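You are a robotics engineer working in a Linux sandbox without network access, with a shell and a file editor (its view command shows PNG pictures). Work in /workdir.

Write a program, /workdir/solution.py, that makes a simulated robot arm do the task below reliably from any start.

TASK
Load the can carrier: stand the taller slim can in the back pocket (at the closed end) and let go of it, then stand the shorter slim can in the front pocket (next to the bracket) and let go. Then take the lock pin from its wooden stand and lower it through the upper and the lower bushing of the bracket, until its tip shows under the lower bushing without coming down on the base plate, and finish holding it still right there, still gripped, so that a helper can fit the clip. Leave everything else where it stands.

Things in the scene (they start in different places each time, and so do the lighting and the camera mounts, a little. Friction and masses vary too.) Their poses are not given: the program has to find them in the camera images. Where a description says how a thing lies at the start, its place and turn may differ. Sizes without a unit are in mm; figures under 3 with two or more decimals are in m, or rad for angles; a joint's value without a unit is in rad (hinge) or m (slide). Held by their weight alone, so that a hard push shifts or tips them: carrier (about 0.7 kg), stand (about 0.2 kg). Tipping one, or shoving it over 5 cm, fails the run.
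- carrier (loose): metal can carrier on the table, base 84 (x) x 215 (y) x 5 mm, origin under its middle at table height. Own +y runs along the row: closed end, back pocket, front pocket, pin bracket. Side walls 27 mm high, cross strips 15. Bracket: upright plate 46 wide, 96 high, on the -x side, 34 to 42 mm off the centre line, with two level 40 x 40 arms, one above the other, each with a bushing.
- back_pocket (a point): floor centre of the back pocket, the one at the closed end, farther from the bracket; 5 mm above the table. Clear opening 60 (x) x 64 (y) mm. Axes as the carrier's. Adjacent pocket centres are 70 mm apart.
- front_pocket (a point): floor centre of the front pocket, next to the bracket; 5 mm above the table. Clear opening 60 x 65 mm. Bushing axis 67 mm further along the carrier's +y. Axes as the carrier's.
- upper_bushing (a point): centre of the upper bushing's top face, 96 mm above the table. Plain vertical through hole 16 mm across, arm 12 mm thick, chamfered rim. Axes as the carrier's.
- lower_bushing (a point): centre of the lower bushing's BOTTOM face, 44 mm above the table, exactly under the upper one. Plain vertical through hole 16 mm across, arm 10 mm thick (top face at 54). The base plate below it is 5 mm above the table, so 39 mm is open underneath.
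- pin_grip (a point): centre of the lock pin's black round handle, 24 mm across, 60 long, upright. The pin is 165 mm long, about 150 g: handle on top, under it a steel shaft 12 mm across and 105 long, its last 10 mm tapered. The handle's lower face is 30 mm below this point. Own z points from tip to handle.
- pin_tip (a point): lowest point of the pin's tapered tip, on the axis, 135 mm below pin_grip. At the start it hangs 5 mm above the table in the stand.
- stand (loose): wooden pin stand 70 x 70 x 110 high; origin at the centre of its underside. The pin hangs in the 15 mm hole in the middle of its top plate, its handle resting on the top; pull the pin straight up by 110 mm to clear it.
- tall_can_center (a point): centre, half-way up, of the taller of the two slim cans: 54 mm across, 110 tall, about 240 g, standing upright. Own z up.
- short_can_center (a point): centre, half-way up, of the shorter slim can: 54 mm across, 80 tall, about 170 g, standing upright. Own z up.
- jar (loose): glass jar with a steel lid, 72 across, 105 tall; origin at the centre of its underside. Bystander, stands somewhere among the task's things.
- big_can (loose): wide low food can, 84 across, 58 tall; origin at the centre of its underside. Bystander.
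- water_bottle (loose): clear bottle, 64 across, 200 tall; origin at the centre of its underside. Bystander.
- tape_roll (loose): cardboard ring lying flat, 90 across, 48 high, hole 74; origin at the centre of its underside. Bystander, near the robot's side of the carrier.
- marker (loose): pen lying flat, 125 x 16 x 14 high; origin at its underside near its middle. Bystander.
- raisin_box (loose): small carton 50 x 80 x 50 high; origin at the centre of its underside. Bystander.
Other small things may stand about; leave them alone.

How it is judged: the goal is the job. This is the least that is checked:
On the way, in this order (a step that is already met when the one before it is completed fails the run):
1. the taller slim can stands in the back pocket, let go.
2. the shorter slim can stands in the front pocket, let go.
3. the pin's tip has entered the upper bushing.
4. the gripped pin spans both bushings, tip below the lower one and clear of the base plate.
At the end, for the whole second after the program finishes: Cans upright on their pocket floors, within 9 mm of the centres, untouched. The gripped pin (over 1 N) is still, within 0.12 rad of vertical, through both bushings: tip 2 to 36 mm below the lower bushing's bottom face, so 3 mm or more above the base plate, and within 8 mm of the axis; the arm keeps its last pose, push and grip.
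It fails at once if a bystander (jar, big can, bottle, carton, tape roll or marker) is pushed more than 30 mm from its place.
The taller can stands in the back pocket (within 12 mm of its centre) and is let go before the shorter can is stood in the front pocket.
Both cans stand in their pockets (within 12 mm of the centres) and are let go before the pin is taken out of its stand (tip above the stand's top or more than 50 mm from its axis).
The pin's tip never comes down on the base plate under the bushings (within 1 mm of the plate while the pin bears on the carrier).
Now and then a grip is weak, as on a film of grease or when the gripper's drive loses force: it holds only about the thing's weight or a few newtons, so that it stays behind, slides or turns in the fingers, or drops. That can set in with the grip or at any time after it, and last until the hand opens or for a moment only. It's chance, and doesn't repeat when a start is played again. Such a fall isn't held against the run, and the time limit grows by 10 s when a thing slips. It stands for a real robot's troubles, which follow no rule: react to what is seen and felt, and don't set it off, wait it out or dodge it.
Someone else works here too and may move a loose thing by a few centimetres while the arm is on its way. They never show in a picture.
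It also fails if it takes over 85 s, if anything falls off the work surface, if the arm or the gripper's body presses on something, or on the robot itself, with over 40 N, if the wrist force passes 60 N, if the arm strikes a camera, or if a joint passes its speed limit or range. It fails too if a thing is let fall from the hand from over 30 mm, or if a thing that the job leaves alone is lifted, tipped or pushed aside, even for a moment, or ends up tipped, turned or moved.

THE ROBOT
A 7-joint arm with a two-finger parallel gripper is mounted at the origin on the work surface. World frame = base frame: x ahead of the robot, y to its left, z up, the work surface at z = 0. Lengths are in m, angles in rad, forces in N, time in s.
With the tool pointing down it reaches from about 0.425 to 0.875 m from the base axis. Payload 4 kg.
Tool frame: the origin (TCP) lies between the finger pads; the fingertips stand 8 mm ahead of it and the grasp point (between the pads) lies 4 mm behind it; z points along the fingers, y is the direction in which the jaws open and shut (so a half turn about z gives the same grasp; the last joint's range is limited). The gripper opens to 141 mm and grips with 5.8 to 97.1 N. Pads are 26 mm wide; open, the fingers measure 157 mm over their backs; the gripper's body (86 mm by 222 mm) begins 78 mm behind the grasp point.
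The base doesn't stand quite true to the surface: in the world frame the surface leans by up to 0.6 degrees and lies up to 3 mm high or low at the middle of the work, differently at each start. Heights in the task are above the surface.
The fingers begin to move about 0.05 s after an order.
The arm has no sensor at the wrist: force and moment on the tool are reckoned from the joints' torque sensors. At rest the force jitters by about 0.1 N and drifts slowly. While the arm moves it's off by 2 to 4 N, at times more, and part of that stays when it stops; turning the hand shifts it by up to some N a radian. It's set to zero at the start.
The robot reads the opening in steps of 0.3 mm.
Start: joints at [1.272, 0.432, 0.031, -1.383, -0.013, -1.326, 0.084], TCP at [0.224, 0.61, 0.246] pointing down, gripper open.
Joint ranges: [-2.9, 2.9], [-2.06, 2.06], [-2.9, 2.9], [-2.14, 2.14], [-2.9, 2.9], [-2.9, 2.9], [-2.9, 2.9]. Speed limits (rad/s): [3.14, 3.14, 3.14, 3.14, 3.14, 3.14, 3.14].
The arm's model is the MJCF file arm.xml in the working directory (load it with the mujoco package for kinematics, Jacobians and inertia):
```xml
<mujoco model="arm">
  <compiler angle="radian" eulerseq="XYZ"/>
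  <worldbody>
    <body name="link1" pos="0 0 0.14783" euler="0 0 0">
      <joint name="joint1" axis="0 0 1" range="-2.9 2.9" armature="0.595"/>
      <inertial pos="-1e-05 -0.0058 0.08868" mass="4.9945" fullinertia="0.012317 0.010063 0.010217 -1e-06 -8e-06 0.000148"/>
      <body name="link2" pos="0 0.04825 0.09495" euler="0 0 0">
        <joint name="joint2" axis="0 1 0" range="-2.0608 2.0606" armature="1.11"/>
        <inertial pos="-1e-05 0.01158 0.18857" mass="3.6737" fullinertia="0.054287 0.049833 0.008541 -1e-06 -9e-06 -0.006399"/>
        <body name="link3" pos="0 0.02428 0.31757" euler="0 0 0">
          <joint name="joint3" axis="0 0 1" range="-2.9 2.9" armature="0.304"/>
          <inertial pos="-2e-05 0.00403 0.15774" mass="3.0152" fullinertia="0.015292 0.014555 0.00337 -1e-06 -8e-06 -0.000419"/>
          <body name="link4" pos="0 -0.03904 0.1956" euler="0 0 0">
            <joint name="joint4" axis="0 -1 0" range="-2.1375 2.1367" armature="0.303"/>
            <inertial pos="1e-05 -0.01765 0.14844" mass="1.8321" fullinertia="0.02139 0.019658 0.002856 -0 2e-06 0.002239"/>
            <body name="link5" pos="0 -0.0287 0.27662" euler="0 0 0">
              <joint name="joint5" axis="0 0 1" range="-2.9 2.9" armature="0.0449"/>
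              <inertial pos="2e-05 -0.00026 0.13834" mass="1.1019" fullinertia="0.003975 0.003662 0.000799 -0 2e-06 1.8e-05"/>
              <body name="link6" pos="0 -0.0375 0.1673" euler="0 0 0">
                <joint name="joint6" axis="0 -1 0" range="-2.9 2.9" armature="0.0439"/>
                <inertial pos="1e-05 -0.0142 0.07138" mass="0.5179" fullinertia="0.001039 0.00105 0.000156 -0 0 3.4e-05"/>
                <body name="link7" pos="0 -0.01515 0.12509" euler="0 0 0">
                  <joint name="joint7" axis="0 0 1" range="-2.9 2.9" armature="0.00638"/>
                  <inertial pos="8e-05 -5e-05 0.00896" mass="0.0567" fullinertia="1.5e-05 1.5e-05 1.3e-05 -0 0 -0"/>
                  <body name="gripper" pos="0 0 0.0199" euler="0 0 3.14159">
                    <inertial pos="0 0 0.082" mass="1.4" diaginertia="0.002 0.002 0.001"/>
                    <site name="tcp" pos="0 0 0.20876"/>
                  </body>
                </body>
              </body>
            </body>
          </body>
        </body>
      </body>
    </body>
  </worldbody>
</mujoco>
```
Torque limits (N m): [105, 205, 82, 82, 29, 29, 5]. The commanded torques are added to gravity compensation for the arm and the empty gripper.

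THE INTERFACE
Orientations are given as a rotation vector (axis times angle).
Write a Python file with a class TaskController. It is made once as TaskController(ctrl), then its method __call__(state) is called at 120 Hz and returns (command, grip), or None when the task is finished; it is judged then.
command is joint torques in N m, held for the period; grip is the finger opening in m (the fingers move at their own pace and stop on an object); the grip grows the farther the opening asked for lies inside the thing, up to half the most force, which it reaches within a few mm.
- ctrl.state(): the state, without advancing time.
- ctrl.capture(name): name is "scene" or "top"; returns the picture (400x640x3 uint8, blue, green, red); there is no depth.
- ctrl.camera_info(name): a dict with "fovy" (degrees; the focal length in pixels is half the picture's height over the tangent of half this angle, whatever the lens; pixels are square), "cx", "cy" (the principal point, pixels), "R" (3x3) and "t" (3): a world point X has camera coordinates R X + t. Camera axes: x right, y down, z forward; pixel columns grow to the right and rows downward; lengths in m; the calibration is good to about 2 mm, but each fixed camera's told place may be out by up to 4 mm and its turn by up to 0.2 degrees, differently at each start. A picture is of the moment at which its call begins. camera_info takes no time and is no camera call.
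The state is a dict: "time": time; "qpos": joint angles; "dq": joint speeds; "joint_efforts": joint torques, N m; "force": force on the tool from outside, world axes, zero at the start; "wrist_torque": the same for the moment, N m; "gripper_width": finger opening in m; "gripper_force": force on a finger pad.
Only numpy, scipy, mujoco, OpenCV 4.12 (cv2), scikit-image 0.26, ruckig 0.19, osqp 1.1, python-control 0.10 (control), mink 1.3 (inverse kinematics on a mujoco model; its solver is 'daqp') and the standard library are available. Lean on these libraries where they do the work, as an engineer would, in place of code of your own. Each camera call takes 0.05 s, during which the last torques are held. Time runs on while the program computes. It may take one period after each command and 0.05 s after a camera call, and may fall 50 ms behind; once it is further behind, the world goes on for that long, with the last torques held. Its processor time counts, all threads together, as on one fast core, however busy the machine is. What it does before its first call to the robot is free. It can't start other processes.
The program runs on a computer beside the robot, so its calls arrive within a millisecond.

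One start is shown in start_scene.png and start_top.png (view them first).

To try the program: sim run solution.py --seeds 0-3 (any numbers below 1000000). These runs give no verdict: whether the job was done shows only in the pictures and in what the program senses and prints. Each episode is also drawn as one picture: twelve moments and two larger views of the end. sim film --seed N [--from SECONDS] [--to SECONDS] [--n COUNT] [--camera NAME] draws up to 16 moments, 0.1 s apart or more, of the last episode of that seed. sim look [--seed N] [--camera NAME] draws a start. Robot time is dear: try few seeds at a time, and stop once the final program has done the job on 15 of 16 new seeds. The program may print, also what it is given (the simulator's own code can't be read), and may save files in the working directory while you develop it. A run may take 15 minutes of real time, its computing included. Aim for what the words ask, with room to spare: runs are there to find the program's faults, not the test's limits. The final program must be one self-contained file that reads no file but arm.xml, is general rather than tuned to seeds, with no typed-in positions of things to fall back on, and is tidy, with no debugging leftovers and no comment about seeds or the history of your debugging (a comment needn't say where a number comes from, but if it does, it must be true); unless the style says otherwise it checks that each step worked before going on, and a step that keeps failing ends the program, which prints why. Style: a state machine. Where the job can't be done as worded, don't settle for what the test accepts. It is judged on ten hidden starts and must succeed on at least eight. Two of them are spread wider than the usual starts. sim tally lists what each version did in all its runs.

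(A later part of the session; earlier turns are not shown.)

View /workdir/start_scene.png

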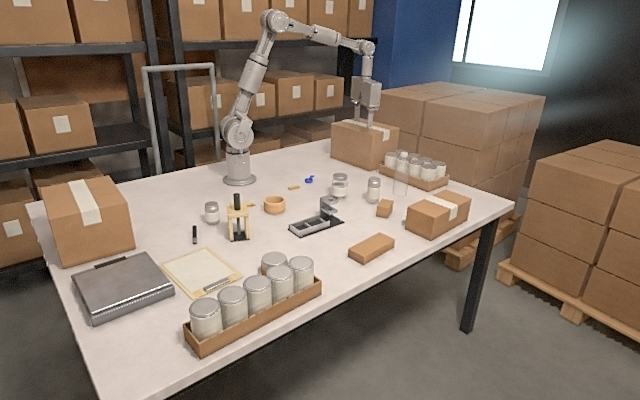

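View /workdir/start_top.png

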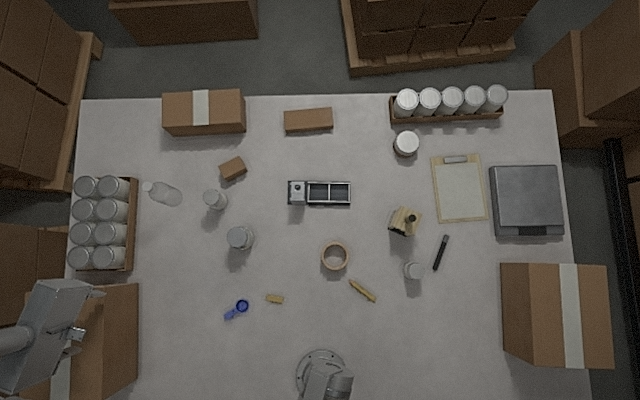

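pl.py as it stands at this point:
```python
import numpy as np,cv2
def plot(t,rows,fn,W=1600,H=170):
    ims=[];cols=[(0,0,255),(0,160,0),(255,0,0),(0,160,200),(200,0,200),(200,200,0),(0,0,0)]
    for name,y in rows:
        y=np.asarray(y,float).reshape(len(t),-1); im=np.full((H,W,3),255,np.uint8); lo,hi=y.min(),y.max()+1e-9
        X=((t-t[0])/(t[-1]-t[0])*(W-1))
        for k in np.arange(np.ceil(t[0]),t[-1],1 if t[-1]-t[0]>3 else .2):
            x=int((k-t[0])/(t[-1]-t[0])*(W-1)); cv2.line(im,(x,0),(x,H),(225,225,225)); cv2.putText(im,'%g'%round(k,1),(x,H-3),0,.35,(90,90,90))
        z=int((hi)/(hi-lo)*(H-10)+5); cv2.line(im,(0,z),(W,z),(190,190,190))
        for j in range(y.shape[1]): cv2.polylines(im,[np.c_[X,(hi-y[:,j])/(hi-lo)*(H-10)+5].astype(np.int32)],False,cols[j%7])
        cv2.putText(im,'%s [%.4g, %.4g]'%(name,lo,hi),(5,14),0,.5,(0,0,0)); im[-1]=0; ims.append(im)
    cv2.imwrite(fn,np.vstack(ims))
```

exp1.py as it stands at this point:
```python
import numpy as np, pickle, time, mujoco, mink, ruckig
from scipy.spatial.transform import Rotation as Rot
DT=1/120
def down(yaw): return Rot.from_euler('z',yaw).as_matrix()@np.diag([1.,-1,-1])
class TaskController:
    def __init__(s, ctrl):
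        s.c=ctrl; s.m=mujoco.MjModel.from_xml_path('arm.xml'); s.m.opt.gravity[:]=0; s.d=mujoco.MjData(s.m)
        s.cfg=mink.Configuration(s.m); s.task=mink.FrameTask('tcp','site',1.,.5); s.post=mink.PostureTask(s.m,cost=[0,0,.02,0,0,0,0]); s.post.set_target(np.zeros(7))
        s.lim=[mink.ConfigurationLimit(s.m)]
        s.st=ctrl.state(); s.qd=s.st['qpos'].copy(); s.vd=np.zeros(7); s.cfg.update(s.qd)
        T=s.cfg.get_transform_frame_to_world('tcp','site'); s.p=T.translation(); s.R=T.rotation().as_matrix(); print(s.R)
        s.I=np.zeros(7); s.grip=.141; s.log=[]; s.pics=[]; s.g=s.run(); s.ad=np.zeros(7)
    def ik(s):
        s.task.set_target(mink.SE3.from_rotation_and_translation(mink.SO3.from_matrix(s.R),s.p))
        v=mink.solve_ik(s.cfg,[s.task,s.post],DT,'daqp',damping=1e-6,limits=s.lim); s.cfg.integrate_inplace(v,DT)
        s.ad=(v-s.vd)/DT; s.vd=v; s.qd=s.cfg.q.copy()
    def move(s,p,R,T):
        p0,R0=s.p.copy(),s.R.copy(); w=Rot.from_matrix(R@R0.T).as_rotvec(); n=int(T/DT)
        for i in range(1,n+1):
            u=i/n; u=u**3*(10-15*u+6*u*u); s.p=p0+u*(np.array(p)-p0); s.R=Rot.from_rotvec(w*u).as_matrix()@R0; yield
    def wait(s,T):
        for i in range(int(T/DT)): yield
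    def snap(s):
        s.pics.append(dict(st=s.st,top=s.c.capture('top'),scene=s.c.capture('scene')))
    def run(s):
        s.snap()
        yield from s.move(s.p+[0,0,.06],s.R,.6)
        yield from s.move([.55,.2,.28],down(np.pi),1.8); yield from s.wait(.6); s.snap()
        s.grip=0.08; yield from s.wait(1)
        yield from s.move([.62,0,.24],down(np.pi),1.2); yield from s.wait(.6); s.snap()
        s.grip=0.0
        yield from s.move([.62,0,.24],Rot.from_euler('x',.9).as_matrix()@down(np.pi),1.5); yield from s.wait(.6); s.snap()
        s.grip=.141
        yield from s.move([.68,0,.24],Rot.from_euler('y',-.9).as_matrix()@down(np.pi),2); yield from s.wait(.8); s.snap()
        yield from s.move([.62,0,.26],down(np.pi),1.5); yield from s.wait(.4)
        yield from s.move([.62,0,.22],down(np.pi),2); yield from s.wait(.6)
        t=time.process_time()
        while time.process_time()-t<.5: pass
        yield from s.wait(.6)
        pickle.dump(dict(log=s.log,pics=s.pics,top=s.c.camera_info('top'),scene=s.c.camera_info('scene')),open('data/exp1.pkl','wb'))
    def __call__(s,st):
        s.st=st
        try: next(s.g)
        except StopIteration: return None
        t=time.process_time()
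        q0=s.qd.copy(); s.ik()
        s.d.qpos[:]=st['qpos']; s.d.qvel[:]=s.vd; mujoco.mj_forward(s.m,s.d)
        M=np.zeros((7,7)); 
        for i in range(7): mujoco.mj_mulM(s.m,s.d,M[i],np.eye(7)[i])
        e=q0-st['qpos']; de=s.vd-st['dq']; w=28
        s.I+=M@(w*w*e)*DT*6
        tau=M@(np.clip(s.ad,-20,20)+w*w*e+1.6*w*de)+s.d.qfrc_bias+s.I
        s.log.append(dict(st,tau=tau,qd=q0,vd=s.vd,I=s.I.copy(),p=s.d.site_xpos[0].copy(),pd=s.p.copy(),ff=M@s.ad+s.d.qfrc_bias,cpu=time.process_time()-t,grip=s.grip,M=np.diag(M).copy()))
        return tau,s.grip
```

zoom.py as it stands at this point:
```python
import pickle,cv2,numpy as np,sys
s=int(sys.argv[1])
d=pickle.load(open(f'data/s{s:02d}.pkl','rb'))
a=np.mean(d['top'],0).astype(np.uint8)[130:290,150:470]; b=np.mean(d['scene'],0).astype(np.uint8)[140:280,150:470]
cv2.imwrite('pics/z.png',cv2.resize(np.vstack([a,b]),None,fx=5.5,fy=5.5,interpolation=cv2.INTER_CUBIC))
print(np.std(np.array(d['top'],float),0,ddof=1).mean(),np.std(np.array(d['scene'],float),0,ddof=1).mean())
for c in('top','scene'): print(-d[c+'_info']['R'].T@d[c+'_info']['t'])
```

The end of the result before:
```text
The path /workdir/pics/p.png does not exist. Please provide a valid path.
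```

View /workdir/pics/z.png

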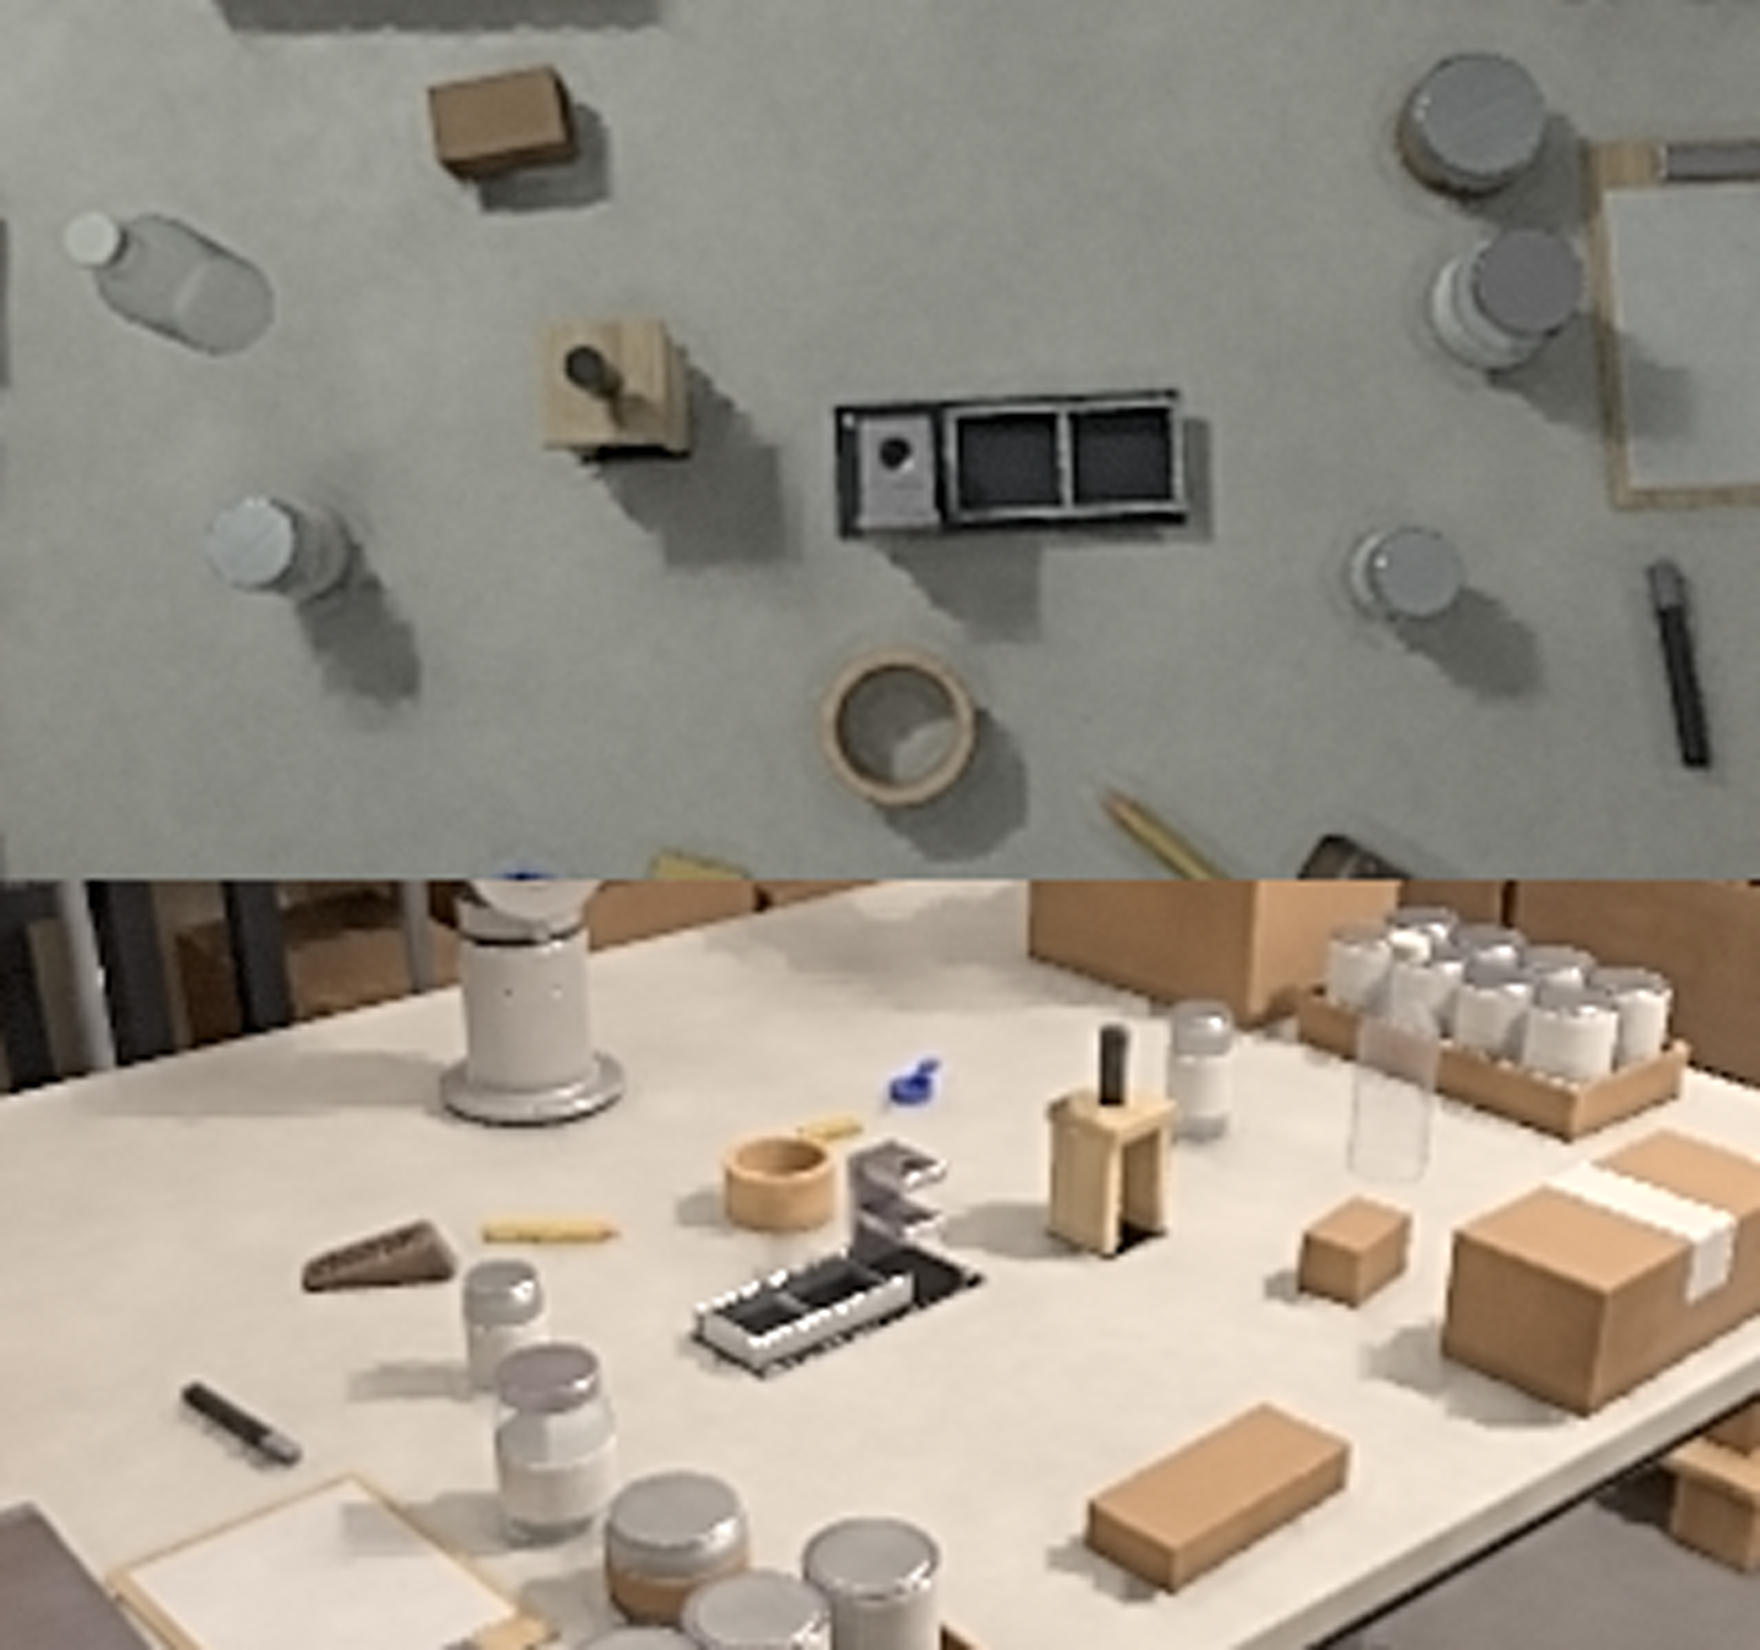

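```bash
cd /workdir; sed -i 's/down(np.pi)/down(0)/g' exp1.py; python - <<'E'
t=open('exp1.py').read()
t=t.replace("        pickle.dump(dict(log=s.log,pics=s.pics,top=s.c.camera_info('top'),scene=s.c.camera_info('scene')),open('data/exp1.pkl','wb'))\n","")
t=t.replace("        return tau,s.grip","        pickle.dump(s.log[-1],s.f); s.f.flush()\n        return tau,s.grip")
t=t.replace("s.c=ctrl;","s.c=ctrl; s.f=open('data/exp1.log','wb');")
t=t.replace("scene=s.c.capture('scene')))","scene=s.c.capture('scene'))); pickle.dump(s.pics[-1],open('data/exp1_%d.pkl'%len(s.pics),'wb'))")
open('exp1.py','w').write(t)
E
cat > an1.py <<'E'
import pickle,numpy as np,cv2,glob
from pl import plot
L=[];f=open('data/exp1.log','rb')
try:
    while 1:L.append(pickle.load(f))
except Exception:pass
g=lambda k:np.array([l[k] for l in L])
t=g('time')
plot(t,[('e',g('qd')-g('qpos')),('pe',g('pd')-g('p')),('vd',g('vd')),('dq',g('dq')),('tau-ff',np.clip(g('tau')-g('ff'),-8,8)),('F',g('force')),('T',g('wrist_torque')),('w',np.c_[g('gripper_width'),g('grip')]),('gf',g('gripper_force'))],'pics/p.png')
print(g('cpu').mean(),g('cpu').max(),g('M')[-1])
r=g('tau')-g('ff');v=g('vd')
for j in range(7):
    m=abs(v[:,j])>.03;A=np.c_[np.sign(v[m,j]),v[m,j],np.ones(m.sum())]
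    if m.sum()>5:print(j,np.linalg.lstsq(A,r[m,j],rcond=None)[0])
print(g('qpos')[-40:].std(0),g('dq')[-40:].std(0))
P=[pickle.load(open(f,'rb')) for f in sorted(glob.glob('data/exp1_*.pkl'))]
cv2.imwrite('pics/z.png',np.vstack([np.hstack([cv2.resize(p['top'][90:290,170:470],None,fx=2.5,fy=2.5,interpolation=2),cv2.resize(p['scene'][50:250,170:470],None,fx=2.5,fy=2.5,interpolation=2)]) for p in P[1:]]))
E
sim run exp1.py --seeds 3; python an1.py
```

View /workdir/pics/p.png

```text
seed 3: stopped at 3.14 s: joint 5 passed its speed limit (3.14 s)
  peaks (forces smoothed over 0.04 s; joint_speed as a share of its limit): {'wrist_N': 46.14, 'joint_speed': 1.18}; upsets: ['tall_can was moved 25 mm at 1.5 s']
  printed:
    [[ 0.34628471  0.93810383 -0.00693585]
     [ 0.93809301 -0.34632697 -0.00625637]
     [-0.0082712  -0.00433998 -0.99995637]]
seed 3 drawn, picture: /workdir/pics/film_28_3.png
1 run
8.597375000000053e-05 0.0024539499999999825 [1.92801373 3.84001141 1.09097085 1.09588629 0.12610246 0.12275686
 0.007393  ]
0 [-53.21750523 -11.23304517 -67.83873305]
1 [6.19964542 9.95327706 0.34279934]
3 [ 2.84536956  0.52458505 -0.33547094]
5 [-0.07145748  3.53507328  0.22914251]
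6 [-0.90239934  0.9331552   0.91646915]
[0.00379619 0.00024484 0.00318226 0.00013739 0.00629901 0.00198993
 0.00213889] [0.5555211  0.00596375 1.01071637 0.00438944 1.6945857  0.18866228
 0.00309811]
Traceback (most recent call last):
  File "/workdir/an1.py", line 17, in <module>
    cv2.imwrite('pics/z.png',np.vstack([np.hstack([cv2.resize(p['top'][90:290,170:470],None,fx=2.5,fy=2.5,interpolation=2),cv2.resize(p['scene'][50:250,170:470],None,fx=2.5,fy=2.5,interpolation=2)]) for p in P[1:]]))
                             ~~~~~~~~~^^^^^^^^^^^^^^^^^^^^^^^^^^^^^^^^^^^^^^^^^^^^^^^^^^^^^^^^^^^^^^^^^^^^^^^^^^^^^^^^^^^^^^^^^^^^^^^^^^^^^^^^^^^^^^^^^^^^^^^^^^^^^^^^^^^^^^^^^^^^^^^^^^^^^^^^^^^^^^^^^^^^^^^^^^^^^^^^^
ValueError: need at least one array to concatenate
```

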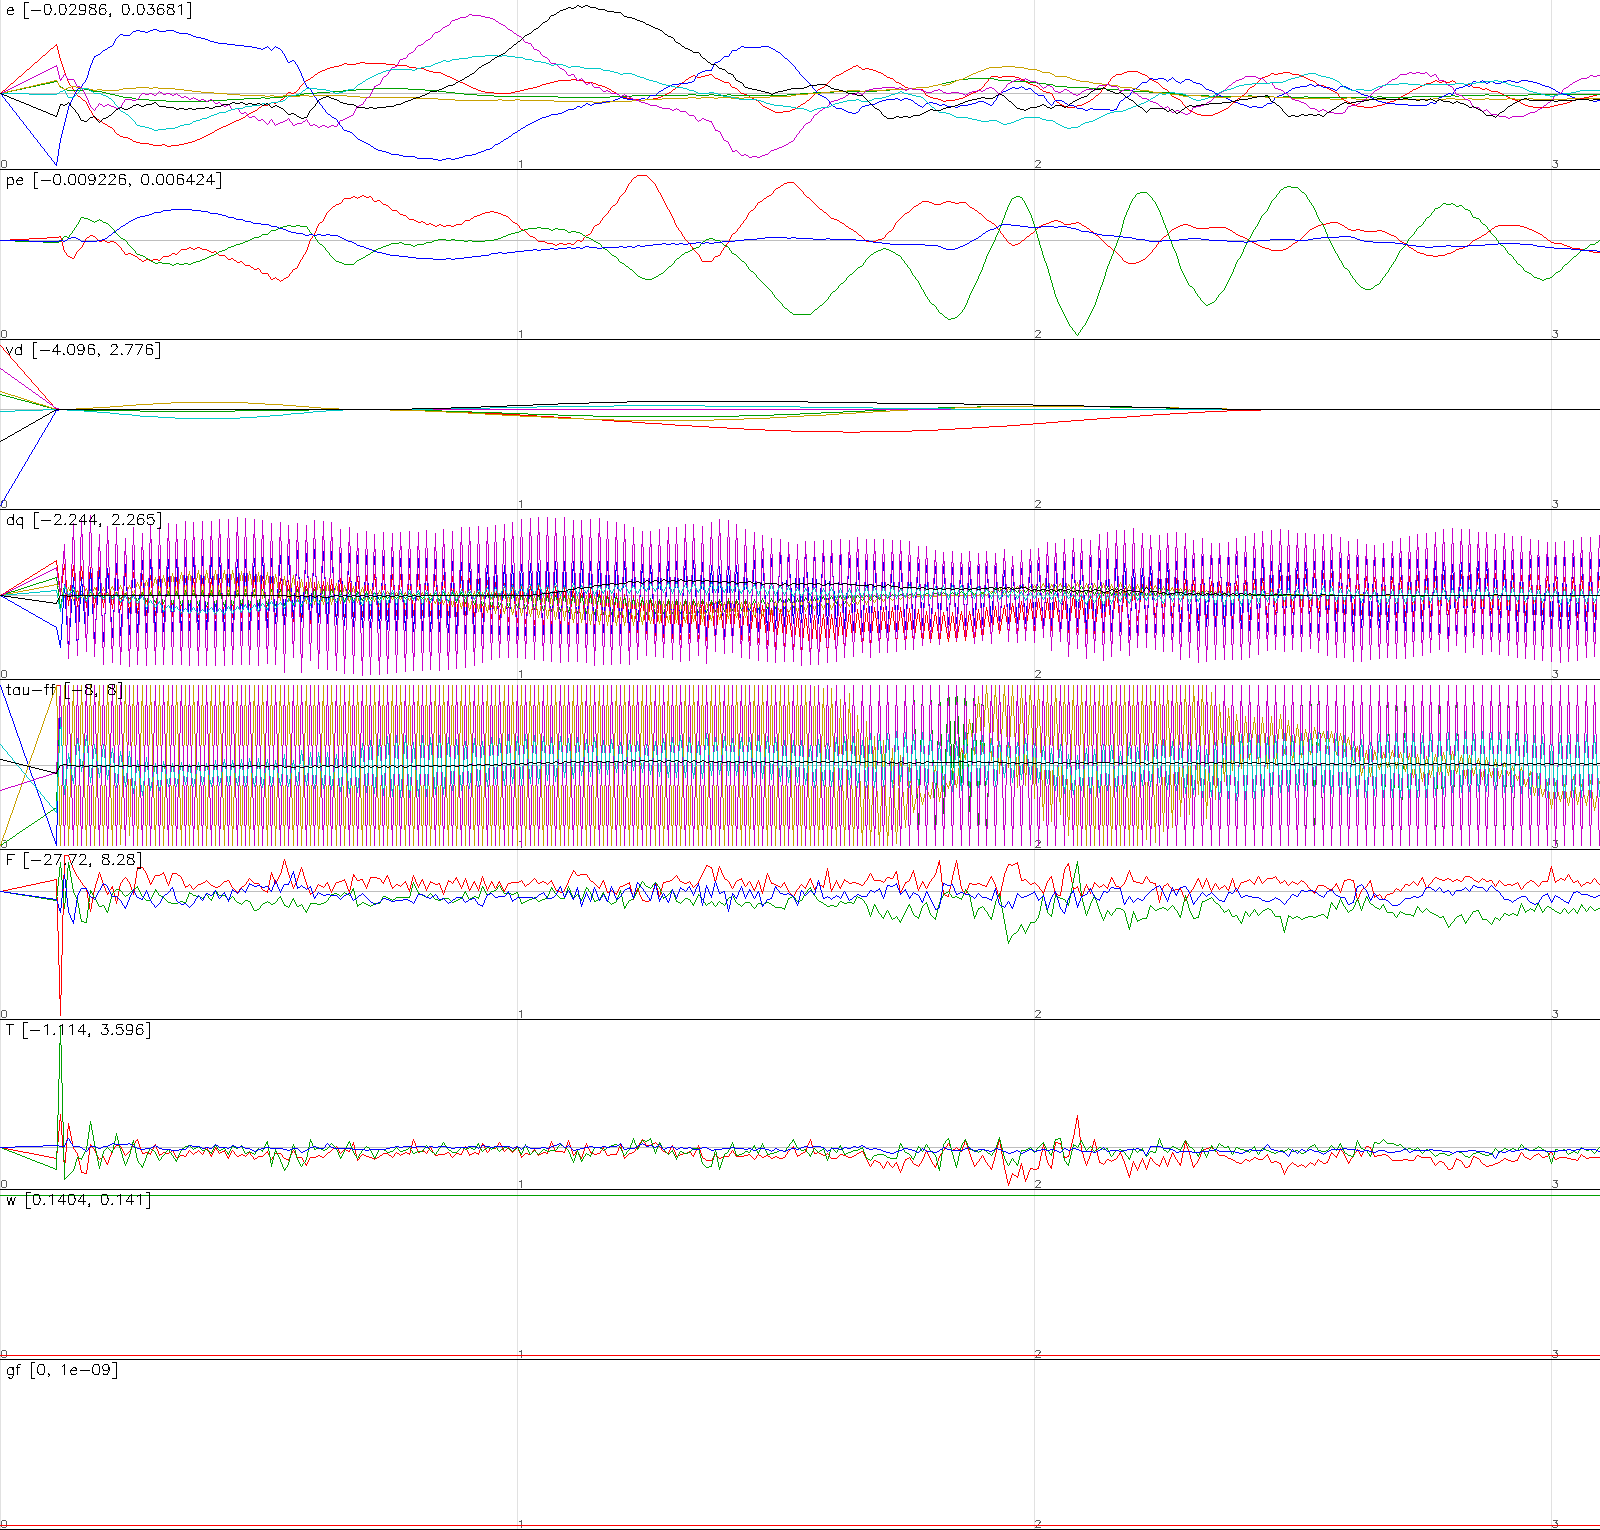

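```bash
cd /workdir; python - <<'E'
t=open('exp1.py').read()
t=t.replace("s.I+=M@(w*w*e)*DT*6","KP=np.array([1000,1800,500,600,80,80,10.]);KD=np.array([55,100,28,28,4,4,.5]); s.I+=KP*e*DT*5")
t=t.replace("M@(np.clip(s.ad,-20,20)+w*w*e+1.6*w*de)","M@np.clip(s.ad,-20,20)+KP*e+KD*de")
t=t.replace("cost=[0,0,.02,0,0,0,0])","cost=[0,0,.02,0,0,0,0],gain=.005)")
open('exp1.py','w').write(t)
E
sim run exp1.py --seeds 3; python an1.py
```

View /workdir/pics/p.png

View /workdir/pics/z.png

```text
seed 3: stopped at 9.85 s: joint 5 passed its speed limit (9.85 s)
  peaks (forces smoothed over 0.04 s; joint_speed as a share of its limit): {'wrist_N': 4.76, 'joint_speed': 1.21}; upsets: ['tall_can was moved 25 mm at 1.5 s']
  printed:
    [[ 0.34628471  0.93810383 -0.00693585]
     [ 0.93809301 -0.34632697 -0.00625637]
     [-0.0082712  -0.00433998 -0.99995637]]
seed 3 drawn, picture: /workdir/pics/film_29_3.png
1 run
0.00013648014109347368 0.008001359999999957 [1.51968458 3.27975817 1.10300205 1.34582439 0.05325756 0.12275686
 0.007393  ]
0 [2.40908391 1.11168649 0.04238019]
1 [9.05574077 3.6211179  0.10452441]
3 [2.85643086 2.84787791 0.2067201 ]
4 [ 0.6515603   0.50588275 -0.01187548]
5 [ 0.60923842  0.70698563 -0.04001975]
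6 [ 0.11381846  0.43188669 -0.00516919]
[0.05041894 0.01322429 0.00157281 0.05308083 0.10074681 0.13182584
 0.09567013] [0.04164691 0.09151662 0.01111619 0.04121406 0.79346654 0.08587746
 0.66445458]
```

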